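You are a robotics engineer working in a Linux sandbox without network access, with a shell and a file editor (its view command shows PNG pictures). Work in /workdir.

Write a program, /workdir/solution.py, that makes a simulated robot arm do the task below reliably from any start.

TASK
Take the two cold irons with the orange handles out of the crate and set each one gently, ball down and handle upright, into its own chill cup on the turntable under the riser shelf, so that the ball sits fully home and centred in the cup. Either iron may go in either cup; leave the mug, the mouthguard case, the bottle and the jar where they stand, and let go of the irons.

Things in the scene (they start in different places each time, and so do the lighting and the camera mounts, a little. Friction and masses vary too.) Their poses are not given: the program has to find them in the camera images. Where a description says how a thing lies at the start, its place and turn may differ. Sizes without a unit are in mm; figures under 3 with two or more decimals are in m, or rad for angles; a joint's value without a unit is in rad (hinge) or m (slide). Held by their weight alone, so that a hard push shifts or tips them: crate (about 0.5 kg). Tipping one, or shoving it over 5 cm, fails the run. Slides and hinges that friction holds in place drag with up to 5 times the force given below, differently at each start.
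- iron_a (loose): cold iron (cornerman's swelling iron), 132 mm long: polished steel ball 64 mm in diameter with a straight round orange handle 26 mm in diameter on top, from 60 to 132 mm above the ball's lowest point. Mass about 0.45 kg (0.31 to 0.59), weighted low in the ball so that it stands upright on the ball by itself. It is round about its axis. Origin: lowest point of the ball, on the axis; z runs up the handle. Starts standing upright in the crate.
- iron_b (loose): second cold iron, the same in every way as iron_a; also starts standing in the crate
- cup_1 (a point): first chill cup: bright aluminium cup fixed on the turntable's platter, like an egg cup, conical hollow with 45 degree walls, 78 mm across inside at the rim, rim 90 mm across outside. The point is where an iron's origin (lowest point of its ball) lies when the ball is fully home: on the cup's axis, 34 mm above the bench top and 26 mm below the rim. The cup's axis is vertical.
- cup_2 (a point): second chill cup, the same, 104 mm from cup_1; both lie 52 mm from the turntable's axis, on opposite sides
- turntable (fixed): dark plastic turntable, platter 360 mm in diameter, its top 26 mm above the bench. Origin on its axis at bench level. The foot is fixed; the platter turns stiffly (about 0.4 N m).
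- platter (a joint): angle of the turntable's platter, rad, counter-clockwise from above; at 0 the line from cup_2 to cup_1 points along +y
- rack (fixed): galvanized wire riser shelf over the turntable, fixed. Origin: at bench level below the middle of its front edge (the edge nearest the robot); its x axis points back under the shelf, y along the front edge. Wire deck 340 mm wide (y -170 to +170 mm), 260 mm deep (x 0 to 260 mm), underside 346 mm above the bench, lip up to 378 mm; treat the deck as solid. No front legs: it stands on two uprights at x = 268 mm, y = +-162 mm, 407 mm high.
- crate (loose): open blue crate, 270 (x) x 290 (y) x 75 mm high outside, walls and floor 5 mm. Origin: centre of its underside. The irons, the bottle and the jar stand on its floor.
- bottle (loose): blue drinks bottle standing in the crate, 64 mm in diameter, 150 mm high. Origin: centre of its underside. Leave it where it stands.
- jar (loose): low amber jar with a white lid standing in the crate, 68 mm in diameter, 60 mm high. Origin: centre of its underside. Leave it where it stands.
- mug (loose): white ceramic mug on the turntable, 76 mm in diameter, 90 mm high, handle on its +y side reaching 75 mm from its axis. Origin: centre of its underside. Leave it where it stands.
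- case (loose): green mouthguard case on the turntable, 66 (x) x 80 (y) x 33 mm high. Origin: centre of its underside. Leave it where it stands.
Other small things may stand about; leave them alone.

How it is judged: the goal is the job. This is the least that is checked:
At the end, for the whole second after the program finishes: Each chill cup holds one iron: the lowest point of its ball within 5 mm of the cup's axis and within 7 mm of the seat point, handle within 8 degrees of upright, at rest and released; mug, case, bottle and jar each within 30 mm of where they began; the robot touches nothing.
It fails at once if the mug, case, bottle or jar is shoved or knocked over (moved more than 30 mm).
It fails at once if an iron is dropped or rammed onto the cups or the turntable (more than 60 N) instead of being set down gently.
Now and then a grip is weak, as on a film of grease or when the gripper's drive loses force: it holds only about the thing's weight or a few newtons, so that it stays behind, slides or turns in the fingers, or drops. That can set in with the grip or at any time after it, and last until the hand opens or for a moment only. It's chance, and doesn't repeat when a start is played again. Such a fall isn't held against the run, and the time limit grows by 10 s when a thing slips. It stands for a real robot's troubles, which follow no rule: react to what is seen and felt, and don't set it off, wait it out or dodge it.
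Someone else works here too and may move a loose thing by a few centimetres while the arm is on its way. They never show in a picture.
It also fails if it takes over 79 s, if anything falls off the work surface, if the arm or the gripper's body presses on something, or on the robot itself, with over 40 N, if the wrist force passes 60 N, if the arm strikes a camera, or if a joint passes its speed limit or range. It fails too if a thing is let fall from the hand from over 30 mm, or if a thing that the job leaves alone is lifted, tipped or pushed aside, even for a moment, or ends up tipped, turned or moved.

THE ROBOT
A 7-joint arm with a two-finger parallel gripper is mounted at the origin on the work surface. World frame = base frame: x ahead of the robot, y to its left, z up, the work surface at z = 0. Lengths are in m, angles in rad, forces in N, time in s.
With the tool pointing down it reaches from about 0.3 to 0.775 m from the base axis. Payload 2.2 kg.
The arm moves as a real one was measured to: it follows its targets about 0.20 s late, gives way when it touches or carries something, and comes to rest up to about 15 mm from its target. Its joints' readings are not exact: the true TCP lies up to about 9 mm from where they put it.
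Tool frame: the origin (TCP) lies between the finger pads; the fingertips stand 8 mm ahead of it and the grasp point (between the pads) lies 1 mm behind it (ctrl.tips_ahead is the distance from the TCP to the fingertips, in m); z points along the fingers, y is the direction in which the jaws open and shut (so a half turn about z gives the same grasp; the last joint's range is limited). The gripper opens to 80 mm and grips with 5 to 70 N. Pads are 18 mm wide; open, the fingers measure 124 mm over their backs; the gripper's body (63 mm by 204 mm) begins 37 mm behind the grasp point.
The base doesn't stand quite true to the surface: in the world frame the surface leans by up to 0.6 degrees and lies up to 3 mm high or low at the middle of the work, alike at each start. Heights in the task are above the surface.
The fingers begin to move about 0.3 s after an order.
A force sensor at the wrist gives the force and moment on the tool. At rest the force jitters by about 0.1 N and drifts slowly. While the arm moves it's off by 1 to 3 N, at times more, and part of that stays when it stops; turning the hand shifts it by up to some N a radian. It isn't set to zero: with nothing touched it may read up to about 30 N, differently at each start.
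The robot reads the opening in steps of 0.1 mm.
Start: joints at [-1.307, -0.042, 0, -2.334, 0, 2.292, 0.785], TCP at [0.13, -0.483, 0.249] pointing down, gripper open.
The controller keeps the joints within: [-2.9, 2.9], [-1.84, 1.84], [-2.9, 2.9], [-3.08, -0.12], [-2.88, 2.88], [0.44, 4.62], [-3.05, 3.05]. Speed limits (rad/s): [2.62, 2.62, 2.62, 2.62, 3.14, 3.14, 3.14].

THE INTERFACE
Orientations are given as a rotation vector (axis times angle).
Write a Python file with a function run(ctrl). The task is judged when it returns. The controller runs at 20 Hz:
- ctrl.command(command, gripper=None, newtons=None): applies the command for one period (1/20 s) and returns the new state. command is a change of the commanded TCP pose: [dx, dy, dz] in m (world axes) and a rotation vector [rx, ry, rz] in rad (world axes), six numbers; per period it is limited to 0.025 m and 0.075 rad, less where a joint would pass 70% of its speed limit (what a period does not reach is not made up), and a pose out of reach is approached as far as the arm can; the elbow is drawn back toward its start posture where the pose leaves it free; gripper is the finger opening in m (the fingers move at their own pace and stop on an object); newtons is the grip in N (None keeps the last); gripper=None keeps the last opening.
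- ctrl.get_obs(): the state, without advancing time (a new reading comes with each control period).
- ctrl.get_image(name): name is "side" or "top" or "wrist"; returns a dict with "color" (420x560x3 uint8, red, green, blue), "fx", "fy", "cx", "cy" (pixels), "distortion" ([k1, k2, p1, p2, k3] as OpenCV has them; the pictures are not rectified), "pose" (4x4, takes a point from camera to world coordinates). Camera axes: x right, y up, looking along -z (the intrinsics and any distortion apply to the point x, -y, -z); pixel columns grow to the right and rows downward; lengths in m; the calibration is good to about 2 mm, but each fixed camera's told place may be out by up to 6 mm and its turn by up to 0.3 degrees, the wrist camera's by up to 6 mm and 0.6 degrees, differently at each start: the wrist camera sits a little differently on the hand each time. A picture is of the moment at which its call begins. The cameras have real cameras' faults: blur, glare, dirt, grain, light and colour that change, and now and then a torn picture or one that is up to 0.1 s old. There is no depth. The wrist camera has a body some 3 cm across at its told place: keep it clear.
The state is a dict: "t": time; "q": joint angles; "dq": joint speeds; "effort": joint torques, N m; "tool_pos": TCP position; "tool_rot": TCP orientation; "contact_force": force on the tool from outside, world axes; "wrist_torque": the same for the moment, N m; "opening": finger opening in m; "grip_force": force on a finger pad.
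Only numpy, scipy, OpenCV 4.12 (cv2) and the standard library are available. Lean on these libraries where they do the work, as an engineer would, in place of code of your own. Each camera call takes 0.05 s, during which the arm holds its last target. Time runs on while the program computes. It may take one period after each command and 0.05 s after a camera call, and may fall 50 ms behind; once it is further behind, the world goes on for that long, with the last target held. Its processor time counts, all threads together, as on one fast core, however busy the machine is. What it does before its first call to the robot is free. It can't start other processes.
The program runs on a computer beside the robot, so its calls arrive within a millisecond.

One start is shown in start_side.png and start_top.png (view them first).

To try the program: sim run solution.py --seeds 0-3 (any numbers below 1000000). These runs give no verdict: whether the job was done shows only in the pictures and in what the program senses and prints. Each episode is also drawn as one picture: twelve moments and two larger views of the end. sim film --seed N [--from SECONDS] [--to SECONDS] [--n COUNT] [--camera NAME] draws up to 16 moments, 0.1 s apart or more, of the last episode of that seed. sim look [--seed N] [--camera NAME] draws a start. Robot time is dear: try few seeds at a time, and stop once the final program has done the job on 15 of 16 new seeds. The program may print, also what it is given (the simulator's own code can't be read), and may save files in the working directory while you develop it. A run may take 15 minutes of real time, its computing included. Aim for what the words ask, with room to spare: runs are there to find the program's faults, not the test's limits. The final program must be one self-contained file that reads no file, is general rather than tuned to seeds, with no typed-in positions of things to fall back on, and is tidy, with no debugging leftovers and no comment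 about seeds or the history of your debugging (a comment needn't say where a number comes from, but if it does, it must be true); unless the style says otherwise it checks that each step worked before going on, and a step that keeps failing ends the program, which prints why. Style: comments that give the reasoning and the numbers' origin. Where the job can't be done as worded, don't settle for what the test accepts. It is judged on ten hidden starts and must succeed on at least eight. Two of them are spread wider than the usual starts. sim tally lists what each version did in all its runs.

View /workdir/start_side.png

View /workdir/start_top.png

```bash
cd /workdir; ls -la; sim --help; sim run --help; sim look --help; sim film --help; nproc; python3 -c "import cv2,scipy,numpy;print(cv2.__version__,scipy.__version__,numpy.__version__)"; python3 -c "import matplotlib"
```

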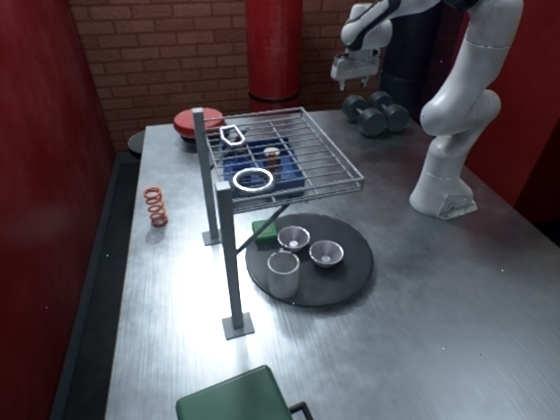

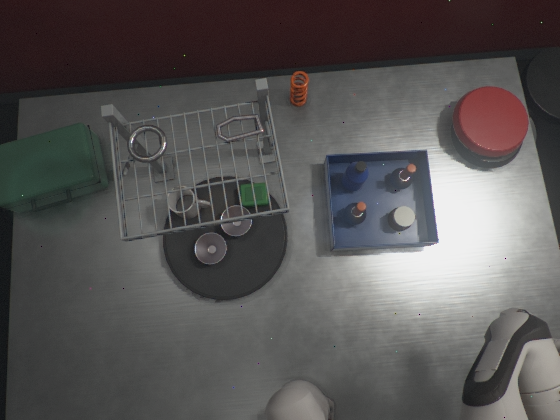

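```text
total 556
drwxr-xr-x  3 agent agent   4096 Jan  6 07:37 .
drwxr-xr-x 23 root  root    4096 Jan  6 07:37 ..
drwxr-xr-x  2 agent agent   4096 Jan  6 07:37 pics
-rw-r--r--  1 agent agent 274013 Jan  1  1970 start_side.png
-rw-r--r--  1 agent agent 281900 Jan  1  1970 start_top.png
usage: sim [-h] {run,look,film,tally} ...

positional arguments:
  {run,look,film,tally}

options:
  -h, --help            show this help message and exit
usage: sim run [-h] [--seeds SEEDS] [--film] program

positional arguments:
  program

options:
  -h, --help     show this help message and exit
  --seeds SEEDS
  --film
usage: sim look [-h] [--seed SEED] [--camera CAMERA]

options:
  -h, --help       show this help message and exit
  --seed SEED
  --camera CAMERA
usage: sim film [-h] [--seed SEED] [--from START] [--to STOP] [--n N]
                [--camera CAMERA]

options:
  -h, --help       show this help message and exit
  --seed SEED
  --from START
  --to STOP
  --n N
  --camera CAMERA
4
4.12.0 1.16.1 2.3.5
Traceback (most recent call last):
  File "<string>", line 1, in <module>
    import matplotlib
ModuleNotFoundError: No module named 'matplotlib'
```

```bash
cd /workdir; for s in 0 1 2 3; do sim look --seed $s; done; sim look --seed 0 --camera wrist; ls -la pics; sim tally
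```

```text
picture: /workdir/pics/look_1.png
picture: /workdir/pics/look_2.png
picture: /workdir/pics/look_3.png
picture: /workdir/pics/look_4.png
picture: /workdir/pics/look_5.png
total 1528
drwxr-xr-x 2 agent agent   4096 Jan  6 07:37 .
drwxr-xr-x 3 agent agent   4096 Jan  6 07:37 ..
-rw-r--r-- 1 agent agent 280769 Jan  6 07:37 look_1.png
-rw-r--r-- 1 agent agent 269297 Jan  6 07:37 look_2.png
-rw-r--r-- 1 agent agent 274163 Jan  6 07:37 look_3.png
-rw-r--r-- 1 agent agent 285590 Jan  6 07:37 look_4.png
-rw-r--r-- 1 agent agent 439645 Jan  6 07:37 look_5.png
no runs yet
```

```bash
cd /workdir; cat > probe.py <<'E'
import numpy as np, cv2, pickle, os, time
def run(ctrl):
    d={}
    for n in ("side","top","wrist"):
        d[n]=ctrl.get_image(n)
    d['obs']=ctrl.get_obs()
    k=len(os.listdir('/workdir/st'))
    pickle.dump(d,open('/workdir/st/%03d.pkl'%k,'wb'))
    np.set_printoptions(precision=4,suppress=True)
    for n in ("side","top","wrist"):
        print(n,{a:b for a,b in d[n].items() if a!='color'})
    print(d['obs'], [a for a in dir(ctrl) if a[0]!='_'], ctrl.tips_ahead)
E
mkdir st; time sim run probe.py --seeds 0-0; ls st pics
```

View /workdir/pics/look_1.png

View /workdir/pics/look_5.png

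```text
seed 0: ran (1.45 s)
  peaks (forces smoothed over 0.04 s; joint_speed as a share of its limit): {'wrist_N': 0.06, 'joint_speed': 0.0}
  printed:
    side {'fx': 372.64500000000004, 'fy': 372.64500000000004, 'cx': 279.5, 'cy': 209.5, 'distortion': array([-0.05,  0.06,  0.  ,  0.  ,  0.  ]), 'pose': array([[-0.9855, -0.1096,  0.1295,  0.6965],
           [ 0.1696, -0.6174,  0.7681,  0.8836],
           [-0.0043,  0.779 ,  0.6271,  0.7758],
           [ 0.    ,  0.    ,  0.    ,  1.    ]])}
    top {'fx': 405.74333333333334, 'fy': 405.88916666666665, 'cx': 281.18, 'cy': 209.58166666666665, 'distortion': array([ 0.0087, -0.0566, -0.0003,  0.0001,  0.0376]), 'pose': array([[ 0.0224,  0.9777, -0.2088,  0.3012],
           [-0.9997,  0.0233,  0.0018, -0.0015],
           [ 0.0066,  0.2087,  0.978 ,  1.1821],
           [ 0.    ,  0.    ,  0.    ,  1.    ]])}
    wrist {'fx': 405.74625, 'fy': 405.79875, 'cx': 280.305, 'cy': 209.92, 'distortion': array([ 0.0069, -0.0556, -0.0003,  0.0001,  0.0377]), 'pose': array([[-0.9653,  0.2484,  0.0805,  0.1466],
           [-0.2611, -0.9189, -0.2957, -0.5453],
           [ 0.0005, -0.3064,  0.9519,  0.3336],
           [ 0.    ,  0.    ,  0.    ,  1.    ]])}
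    {'t': 0.15, 'q': array([-1.3071, -0.0423,  0.0004, -2.3339, -0.    ,  2.2923,  0.7854]), 'dq': array([-0.0017, -0.    , -0.0006, -0.0004,  0.0003, -0.0014, -0.0015]), 'effort': array([ -0.0266, -26.6846,  -0.0678,  20.5934,   0.4798,   2.2146,
             0.0041]), 'tool_pos': array([ 0.1305, -0.4828,  0.2496]), 'tool_rot': array([ 2.4942, -1.9094,  0.0009]), 'contact_force': array([  5.1391,   9.8659, -16.4797]), 'wrist_torque': array([ 0.3288, -0.0098,  0.0923]), 'grip_force': 0.0, 'opening': 0.08046} ['MotionError', 'command', 'get_image', 'get_obs', 'tips_ahead'] 0.008
1 run
pics:
look_1.png
look_2.png
look_3.png
look_4.png
look_5.png

st:
000.pkl

real	0m4.540s
user	0m0.057s
sys	0m0.004s
```

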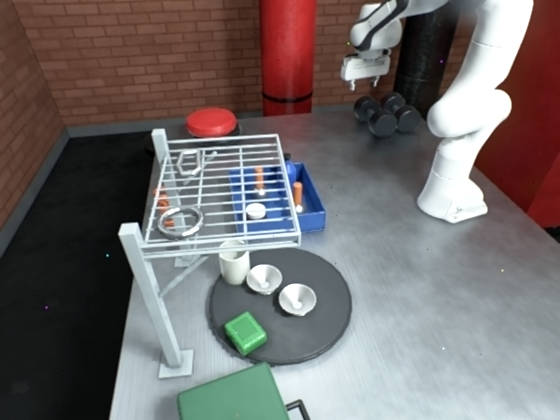

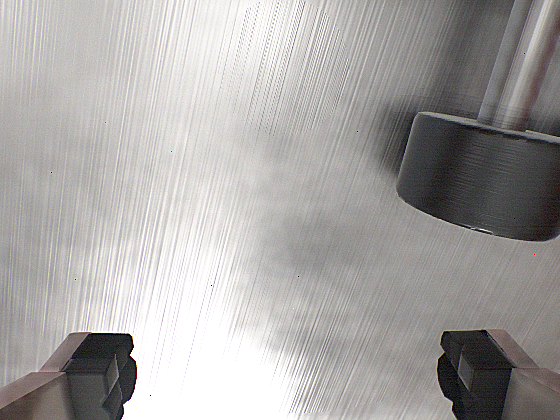

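```bash
cd /workdir; sed -i '/print(/d;/for n in ("side","top","wrist"):$/{x;s/^/x/;/xx/{x;d};x}' probe.py; cat probe.py; sim run probe.py --seeds 1-11 | tail -5; cat > mont.py <<'E'
import pickle,cv2,numpy as np,glob
fs=sorted(glob.glob('st/*.pkl'))
for n in ('top','side'):
    ims=[pickle.load(open(f,'rb'))[n]['color'][...,::-1] for f in fs]
    for k in range(0,len(ims),6):
        cv2.imwrite(f'm_{n}{k//6}.png',np.vstack([np.hstack(ims[k:k+3]),np.hstack(ims[k+3:k+6])]))
E
python3 mont.py; ls
```

```text
import numpy as np, cv2, pickle, os, time
def run(ctrl):
    d={}
    for n in ("side","top","wrist"):
        d[n]=ctrl.get_image(n)
    d['obs']=ctrl.get_obs()
    k=len(os.listdir('/workdir/st'))
    pickle.dump(d,open('/workdir/st/%03d.pkl'%k,'wb'))
    np.set_printoptions(precision=4,suppress=True)
seed 10: ran (1.45 s)
  peaks (forces smoothed over 0.04 s; joint_speed as a share of its limit): {'wrist_N': 0.06, 'joint_speed': 0.0}
seed 11: ran (1.45 s)
  peaks (forces smoothed over 0.04 s; joint_speed as a share of its limit): {'wrist_N': 0.06, 'joint_speed': 0.0}
11 run
m_side0.png
m_side1.png
m_top0.png
m_top1.png
mont.py
pics
probe.py
st
start_side.png
start_top.png
```

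View /workdir/m_top0.png

View /workdir/m_top1.png

View /workdir/m_side0.png

View /workdir/m_side1.png

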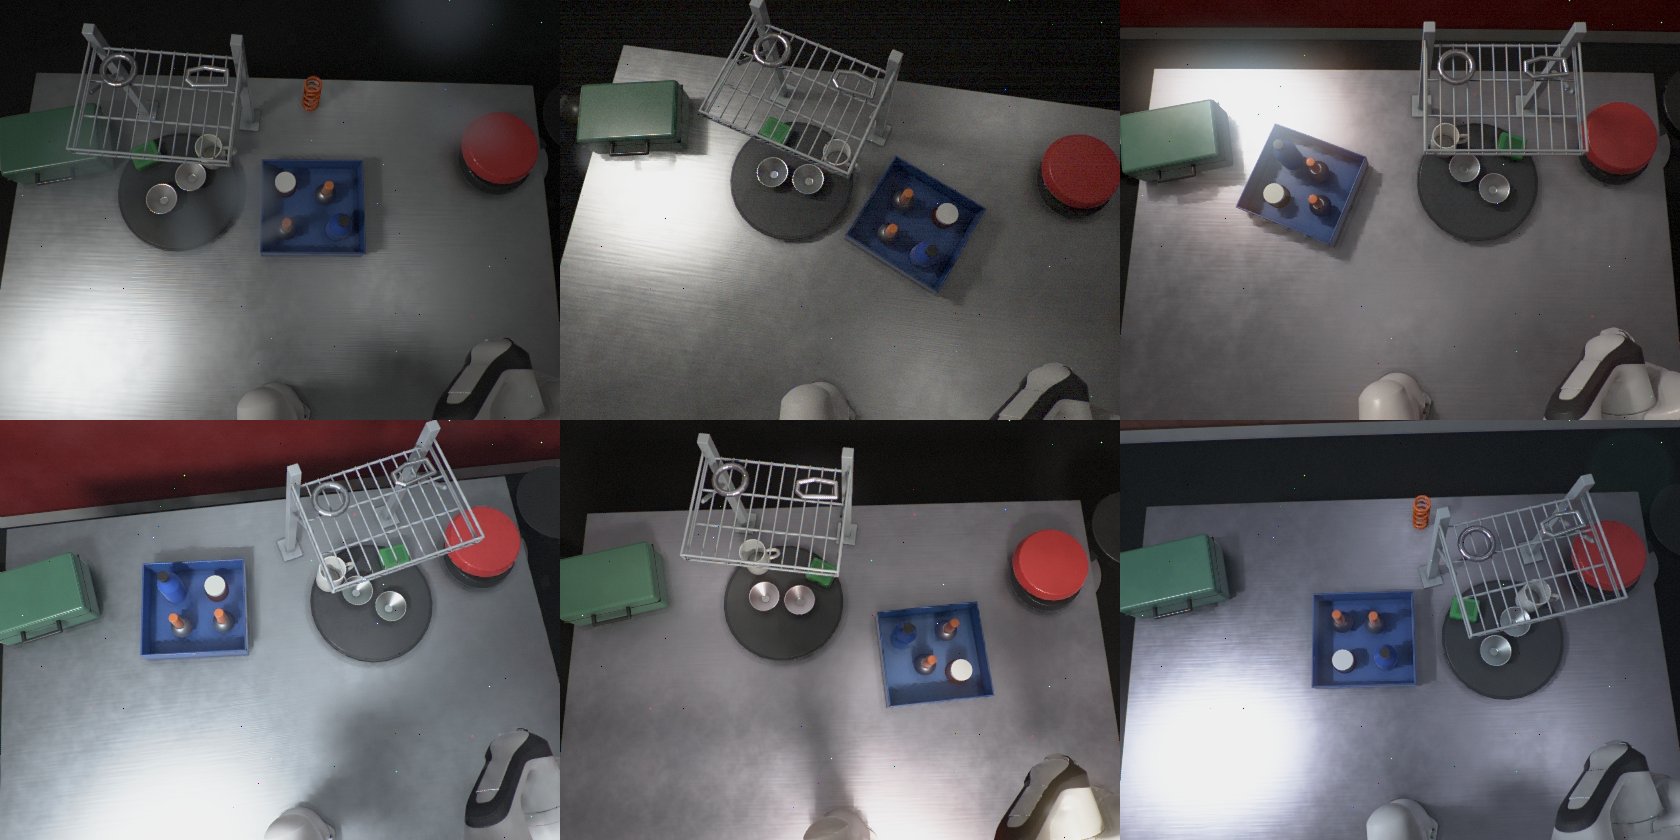

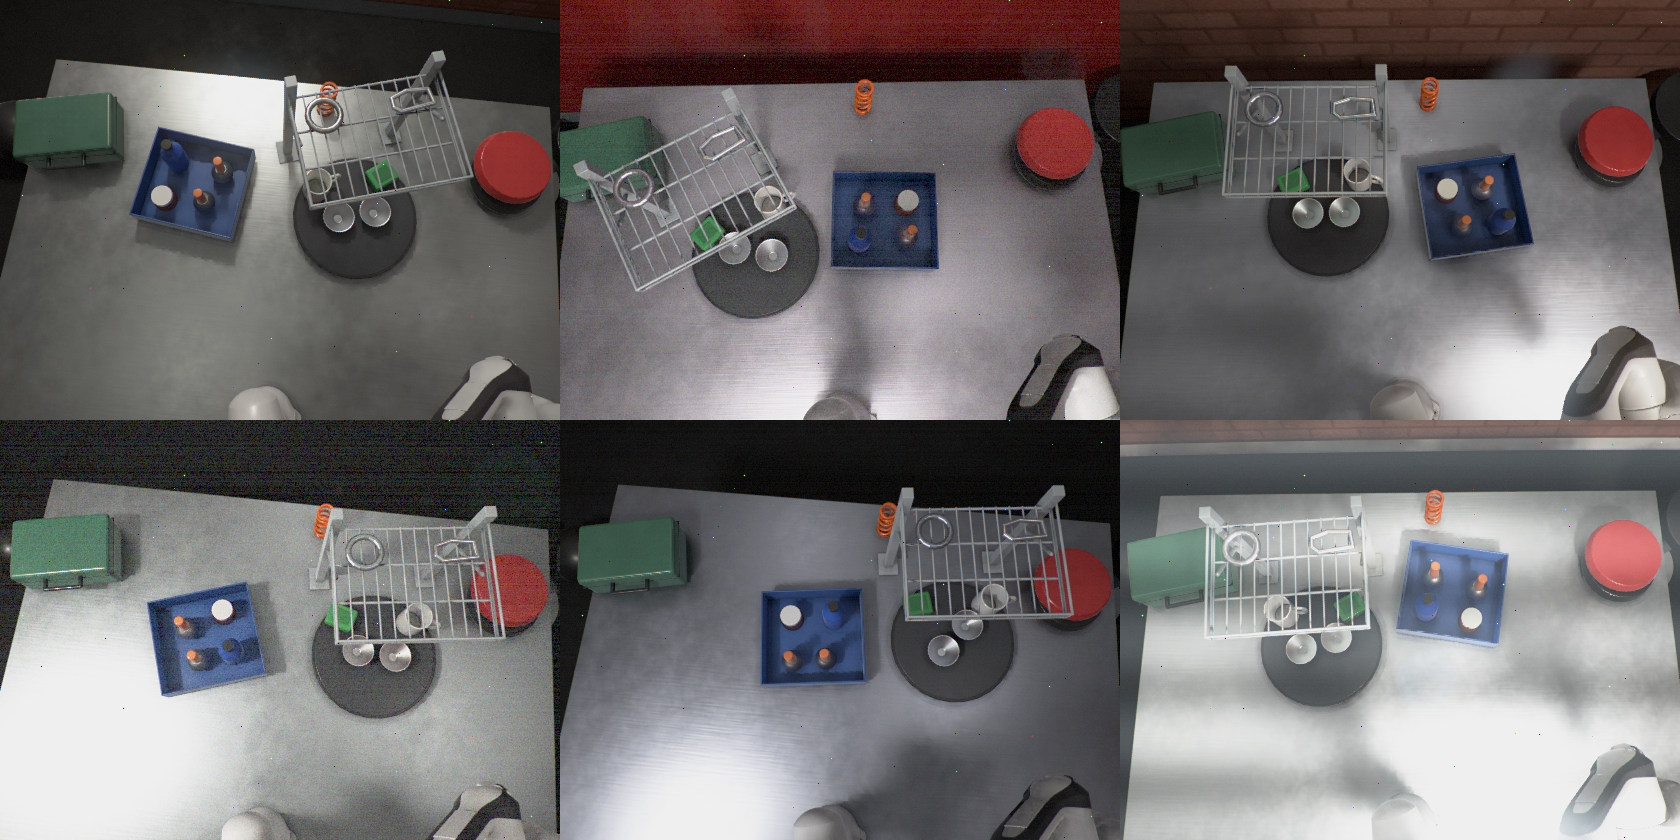

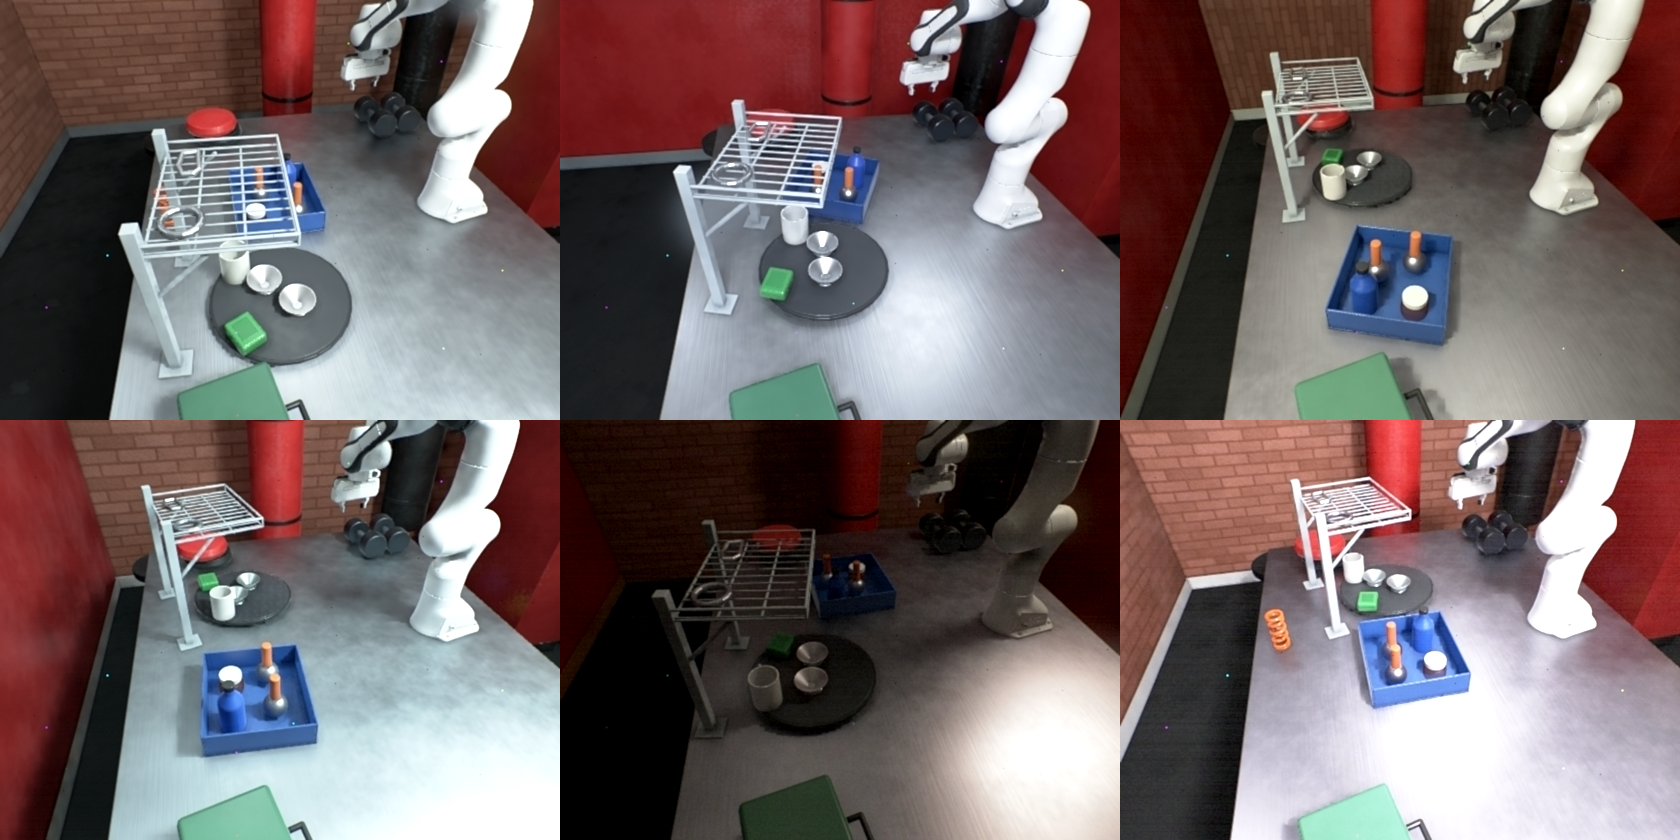

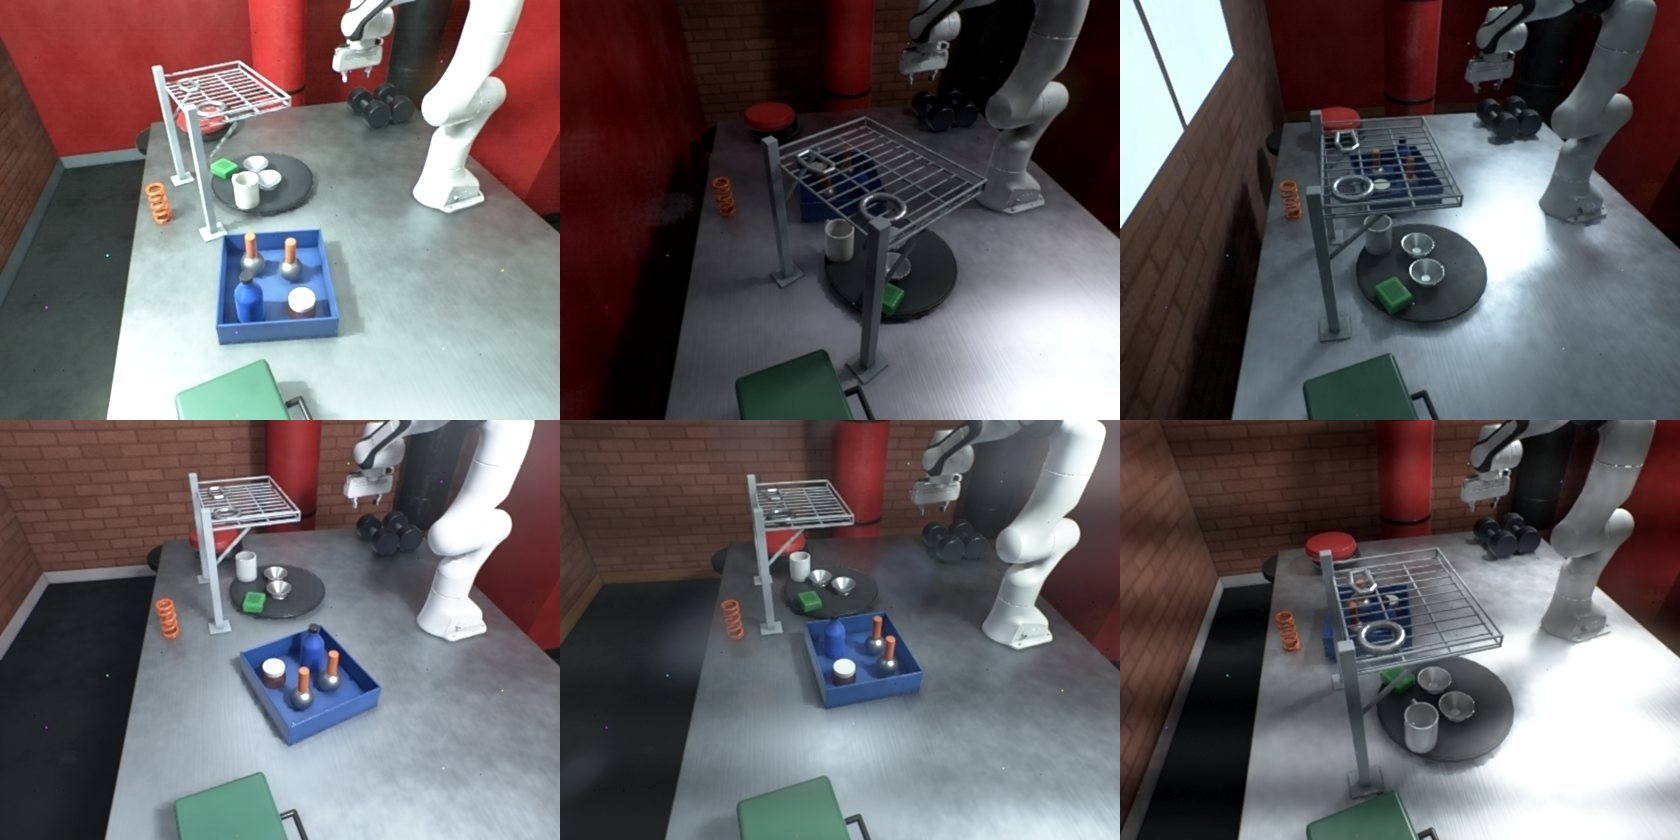

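```bash
cd /workdir; cat > u.py <<'E'
import pickle,cv2,numpy as np,glob
from scipy.spatial.transform import Rotation as R
np.set_printoptions(precision=4,suppress=True,linewidth=150)
def load(k): return pickle.load(open('st/%03d.pkl'%k,'rb'))
def proj(im,P):
    T=im['pose'];p=(P-T[:3,3])@T[:3,:3]
    x=p[...,0]/-p[...,2];y=p[...,1]/p[...,2];k1,k2,p1,p2,k3=im['distortion'];r=x*x+y*y
    f=1+r*(k1+r*(k2+r*k3))
    return np.stack([im['fx']*(x*f+2*p1*x*y+p2*(r+2*x*x))+im['cx'],im['fy']*(y*f+p1*(r+2*y*y)+2*p2*x*y)+im['cy']],-1)
def ortho(im,z,x0=.25,x1=.95,y0=-.55,y1=.55,s=.002):
    X,Y=np.meshgrid(np.arange(x1,x0,-s),np.arange(y1,y0,-s),indexing='ij')
    uv=proj(im,np.stack([X,Y,X*0+z],-1)).astype(np.float32)
    return cv2.remap(im['color'],uv[...,0],uv[...,1],cv2.INTER_CUBIC)[...,::-1]
DH=[(0,.333,0),(0,0,-1),(0,.316,1),(.0825,0,1),(-.0825,.384,-1),(0,0,1),(.088,0,1)]
def fk(q):
    T=np.eye(4)
    for (a,d,al),t in zip(DH,q):
        ca,sa=np.cos(al*np.pi/2),np.sin(al*np.pi/2);c,s=np.cos(t),np.sin(t)
        T=T@np.array([[c,-s,0,a],[s*ca,c*ca,-sa,-d*sa],[s*sa,c*sa,ca,d*ca],[0,0,0,1]])
    return T
E
cat > t1.py <<'E'
from u import *
for k in range(6):
    d=load(k);o=d['obs'];T=np.eye(4);T[:3,:3]=R.from_rotvec(o['tool_rot']).as_matrix();T[:3,3]=o['tool_pos']
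    if k==0: print(np.linalg.inv(fk(o['q']))@T)
    print((np.linalg.inv(T)@d['wrist']['pose'])[:3].ravel())
ims=[]
for k in range(12):
    d=load(k); a=ortho(d['top'],.06); b=ortho(d['top'],.362)
    ims.append(cv2.addWeighted(a,.7,b,.6,0))
cv2.imwrite('o.png',np.vstack([np.hstack(ims[k:k+3]) for k in range(0,12,3)]))
d=load(11)
cv2.imwrite('o2.png',np.hstack([cv2.resize(d['top']['color'][50:290,60:400,::-1],None,fx=3,fy=3,interpolation=cv2.INTER_CUBIC),cv2.resize(load(4)['top']['color'][0:240,110:440,::-1],None,fx=3,fy=3,interpolation=cv2.INTER_CUBIC)]))
ims=[load(k)['wrist']['color'][250:,:,::-1] for k in range(12)]
cv2.imwrite('o3.png',np.vstack([np.hstack(ims[k:k+3]) for k in range(0,12,3)]))
E
python3 t1.py
```

View /workdir/o.png

View /workdir/o2.png

View /workdir/o3.png

```text
[[ 0.7071  0.7071 -0.     -0.    ]
 [-0.7071  0.7071 -0.     -0.    ]
 [ 0.      0.      1.      0.2112]
 [ 0.      0.      0.      1.    ]]
[ 0.0001  0.9517  0.3071  0.0646  1.      0.     -0.0005  0.0008 -0.0005  0.3071 -0.9517 -0.0839]
[ 0.0001  0.9517  0.3071  0.0646  1.      0.     -0.0005  0.0008 -0.0005  0.3071 -0.9517 -0.0839]
[ 0.0001  0.9517  0.3071  0.0646  1.      0.     -0.0005  0.0008 -0.0005  0.3071 -0.9517 -0.0839]
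[ 0.0001  0.9517  0.3071  0.0646  1.      0.     -0.0005  0.0008 -0.0005  0.3071 -0.9517 -0.0839]
[ 0.0001  0.9517  0.3071  0.0646  1.      0.     -0.0005  0.0008 -0.0005  0.3071 -0.9517 -0.0839]
[ 0.0001  0.9517  0.3071  0.0646  1.      0.     -0.0005  0.0008 -0.0005  0.3071 -0.9517 -0.0839]
```

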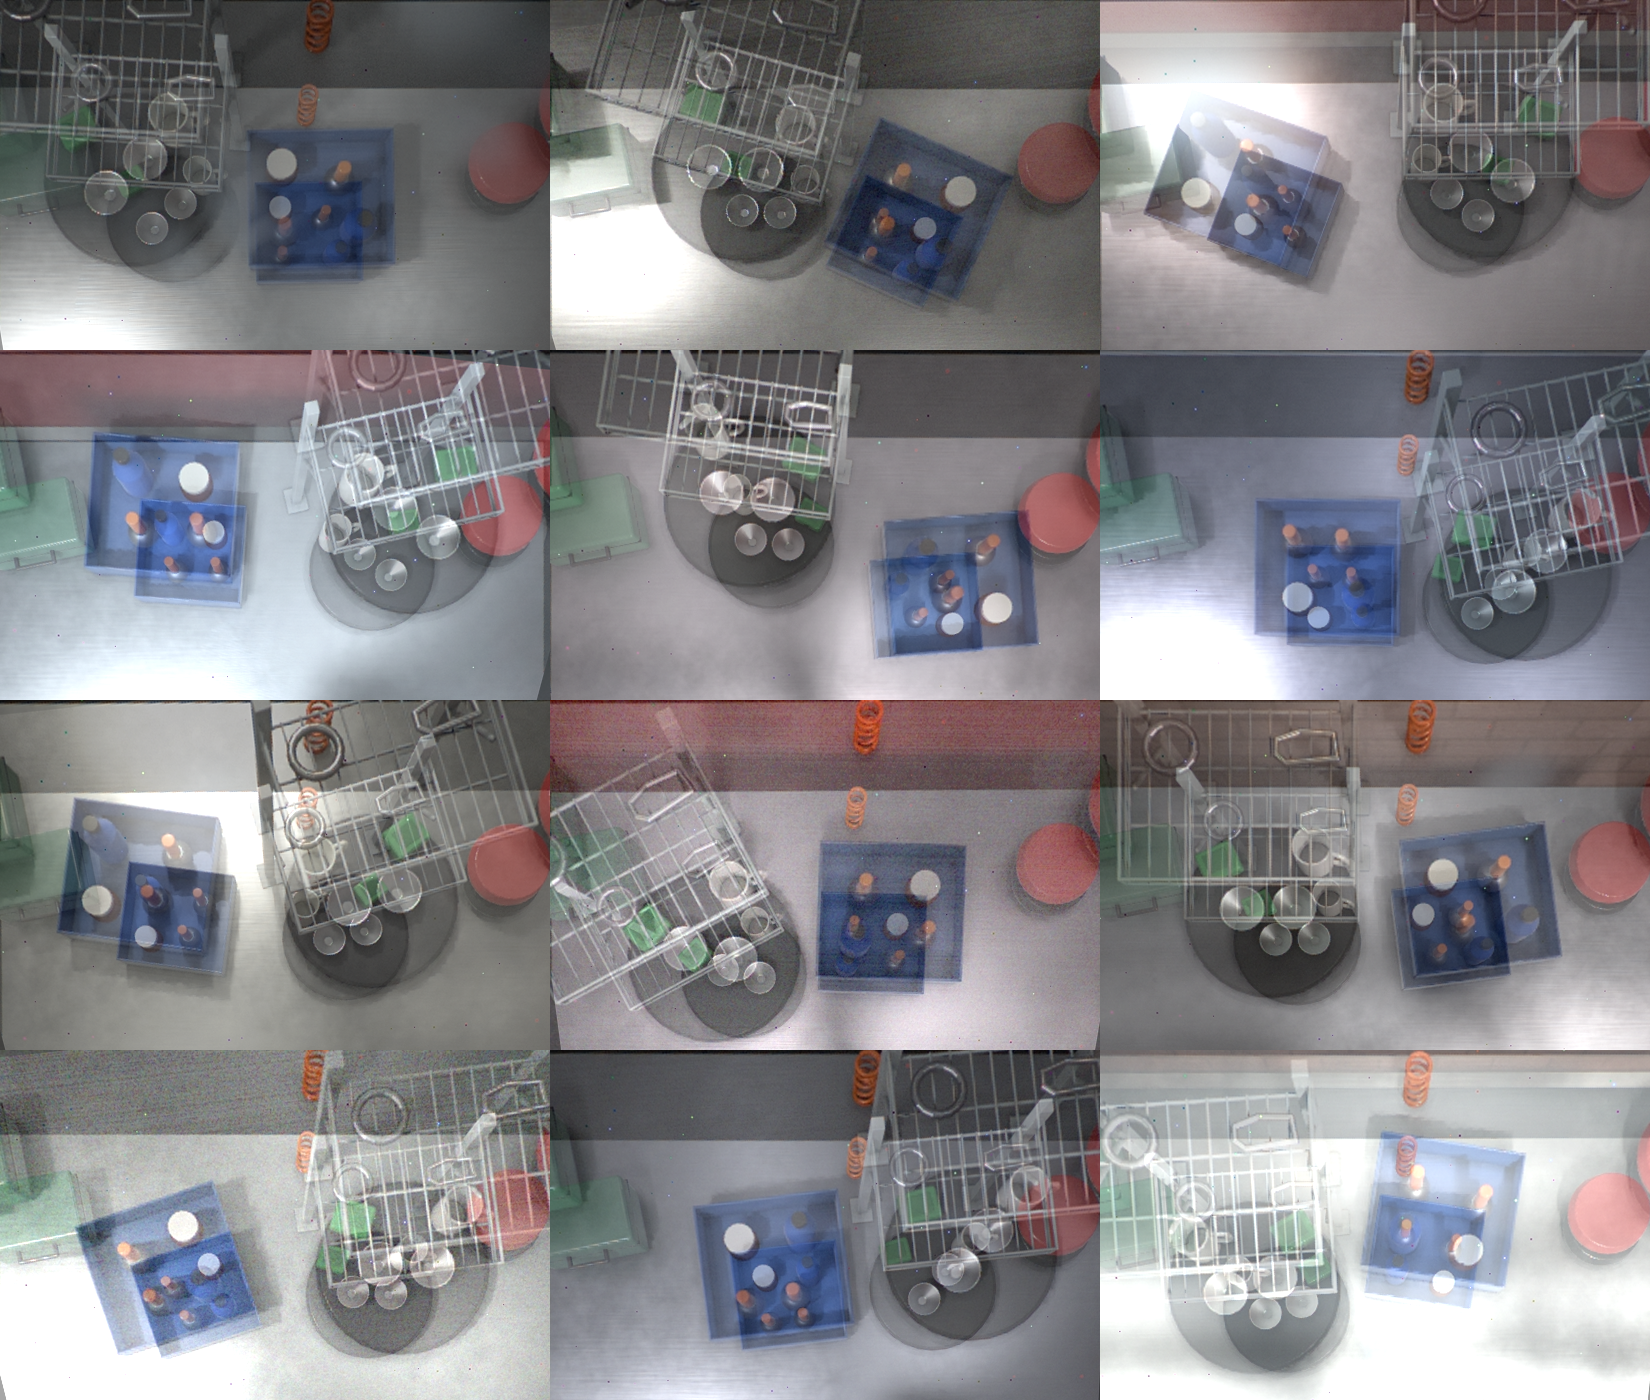

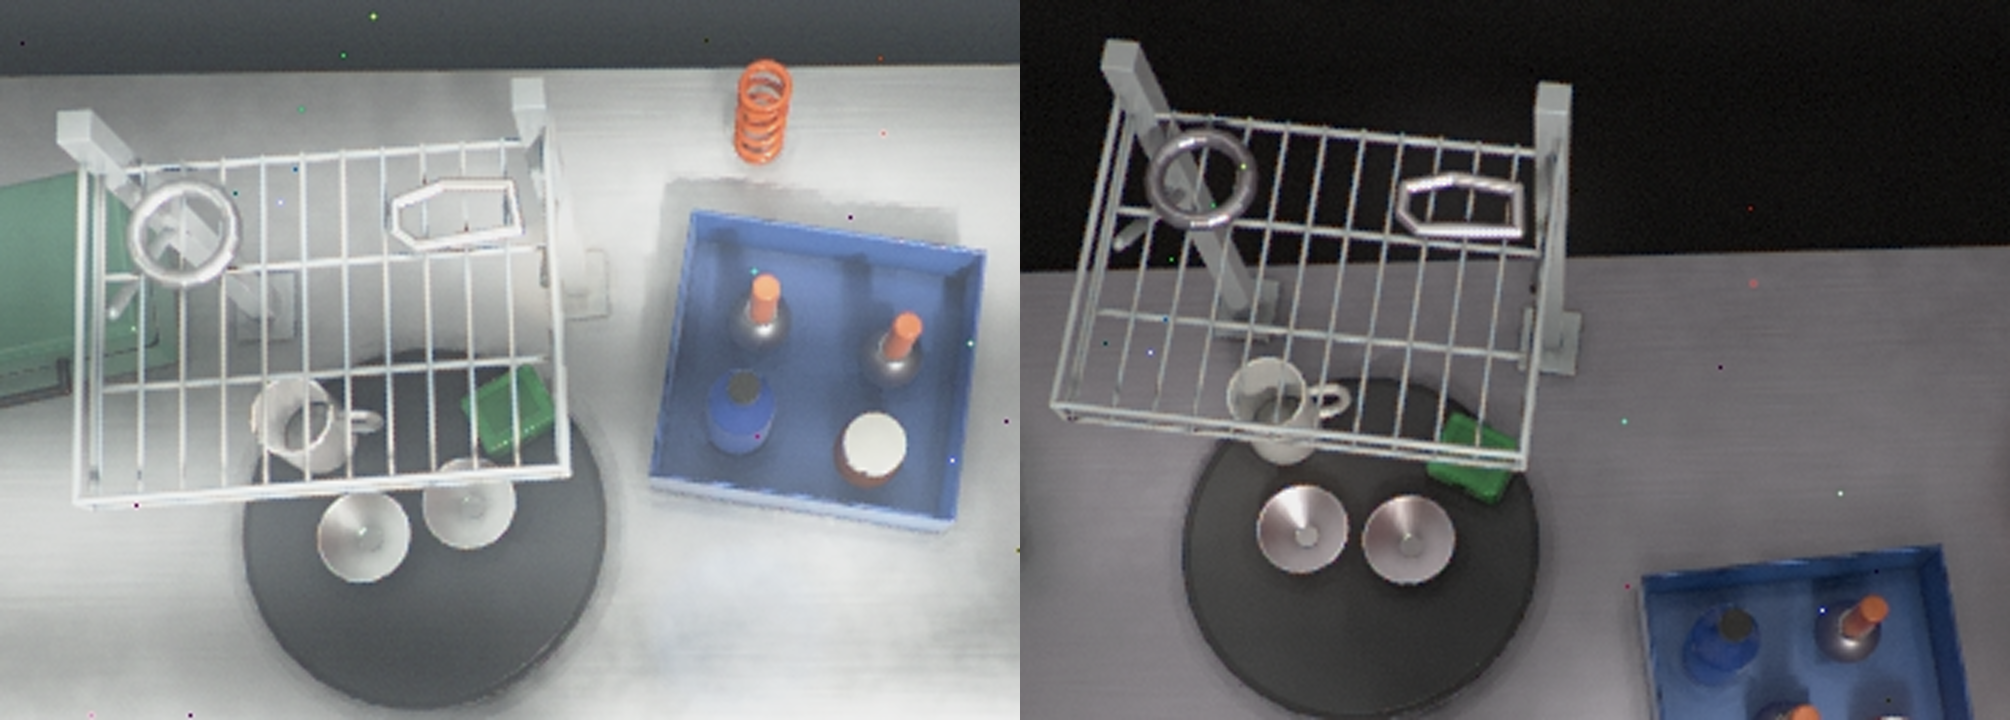

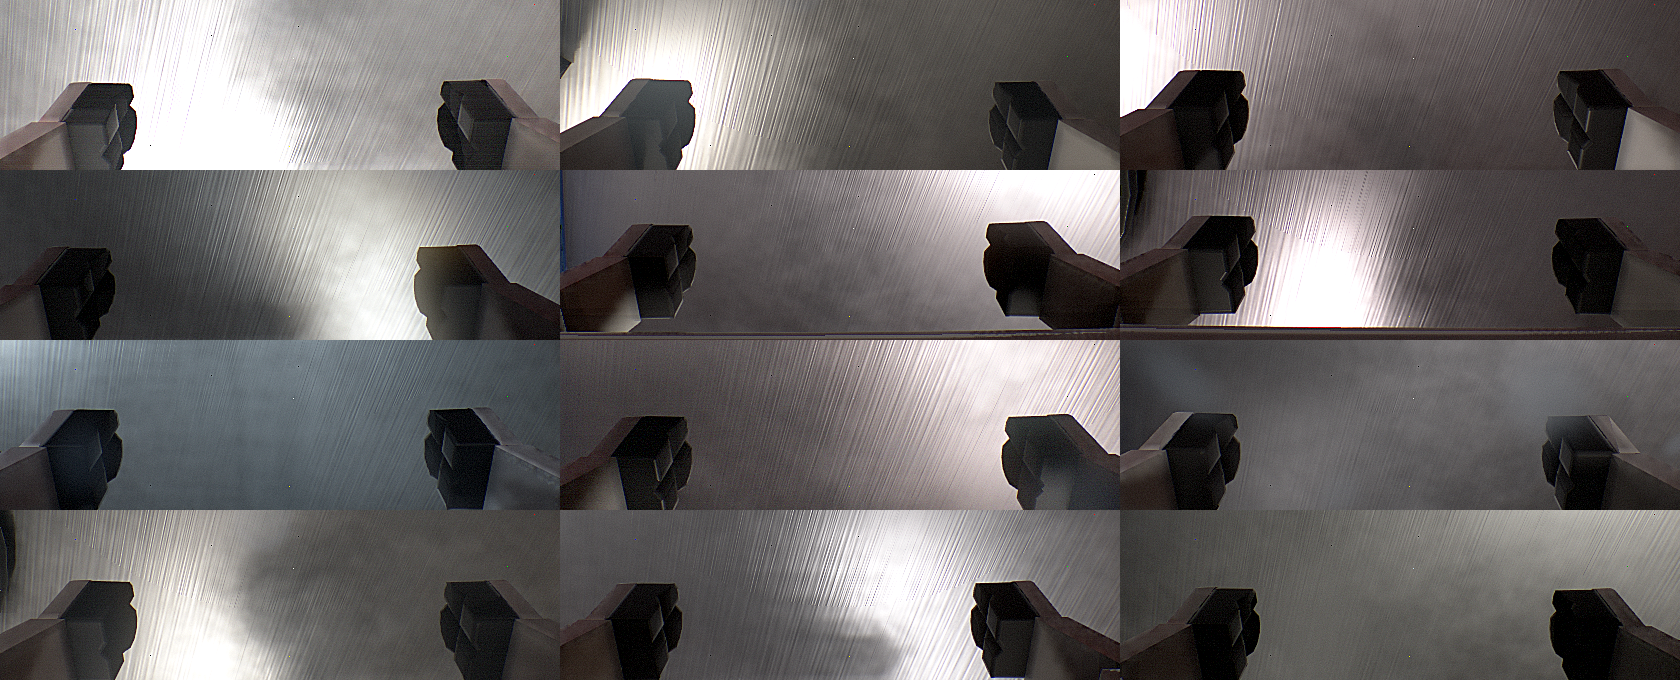

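```bash
cd /workdir; cat > t2.py <<'E'
from u import *
ims=[];f1=[]
for k in range(12):
    d=load(k); a=ortho(d['top'],.1,.3,.85,-.5,.5).astype(np.float32)
    g=cv2.GaussianBlur(a,(0,0),1.5)+8
    bl=(g[...,0]-g[...,2])/(g[...,0]+g[...,2])
    ys,xs=np.nonzero(cv2.erode((bl>.2).astype(np.uint8),np.ones((5,5))));cx,cy=int(np.median(xs)),int(np.median(ys))
    c=cv2.getRectSubPix(a,(220,220),(cx,cy)); b=cv2.getRectSubPix(bl,(220,220),(cx,cy))
    t=np.hstack([np.clip(c*200/np.percentile(c,90),0,255),np.clip(128+b[...,None].repeat(3,2)*200,0,255)]).astype(np.uint8)
    ims.append(cv2.resize(t,None,fx=1.4,fy=1.4))
cv2.imwrite('o.png',np.vstack([np.hstack(ims[k:k+3]) for k in range(0,12,3)]))
cv2.imwrite('o2.png',np.hstack([cv2.resize(load(k)['side']['color'][170:360,180:380,::-1],None,fx=4,fy=4,interpolation=cv2.INTER_CUBIC) for k in (6,9)]))
E
python3 t2.py
```

View /workdir/o.png

View /workdir/o2.png

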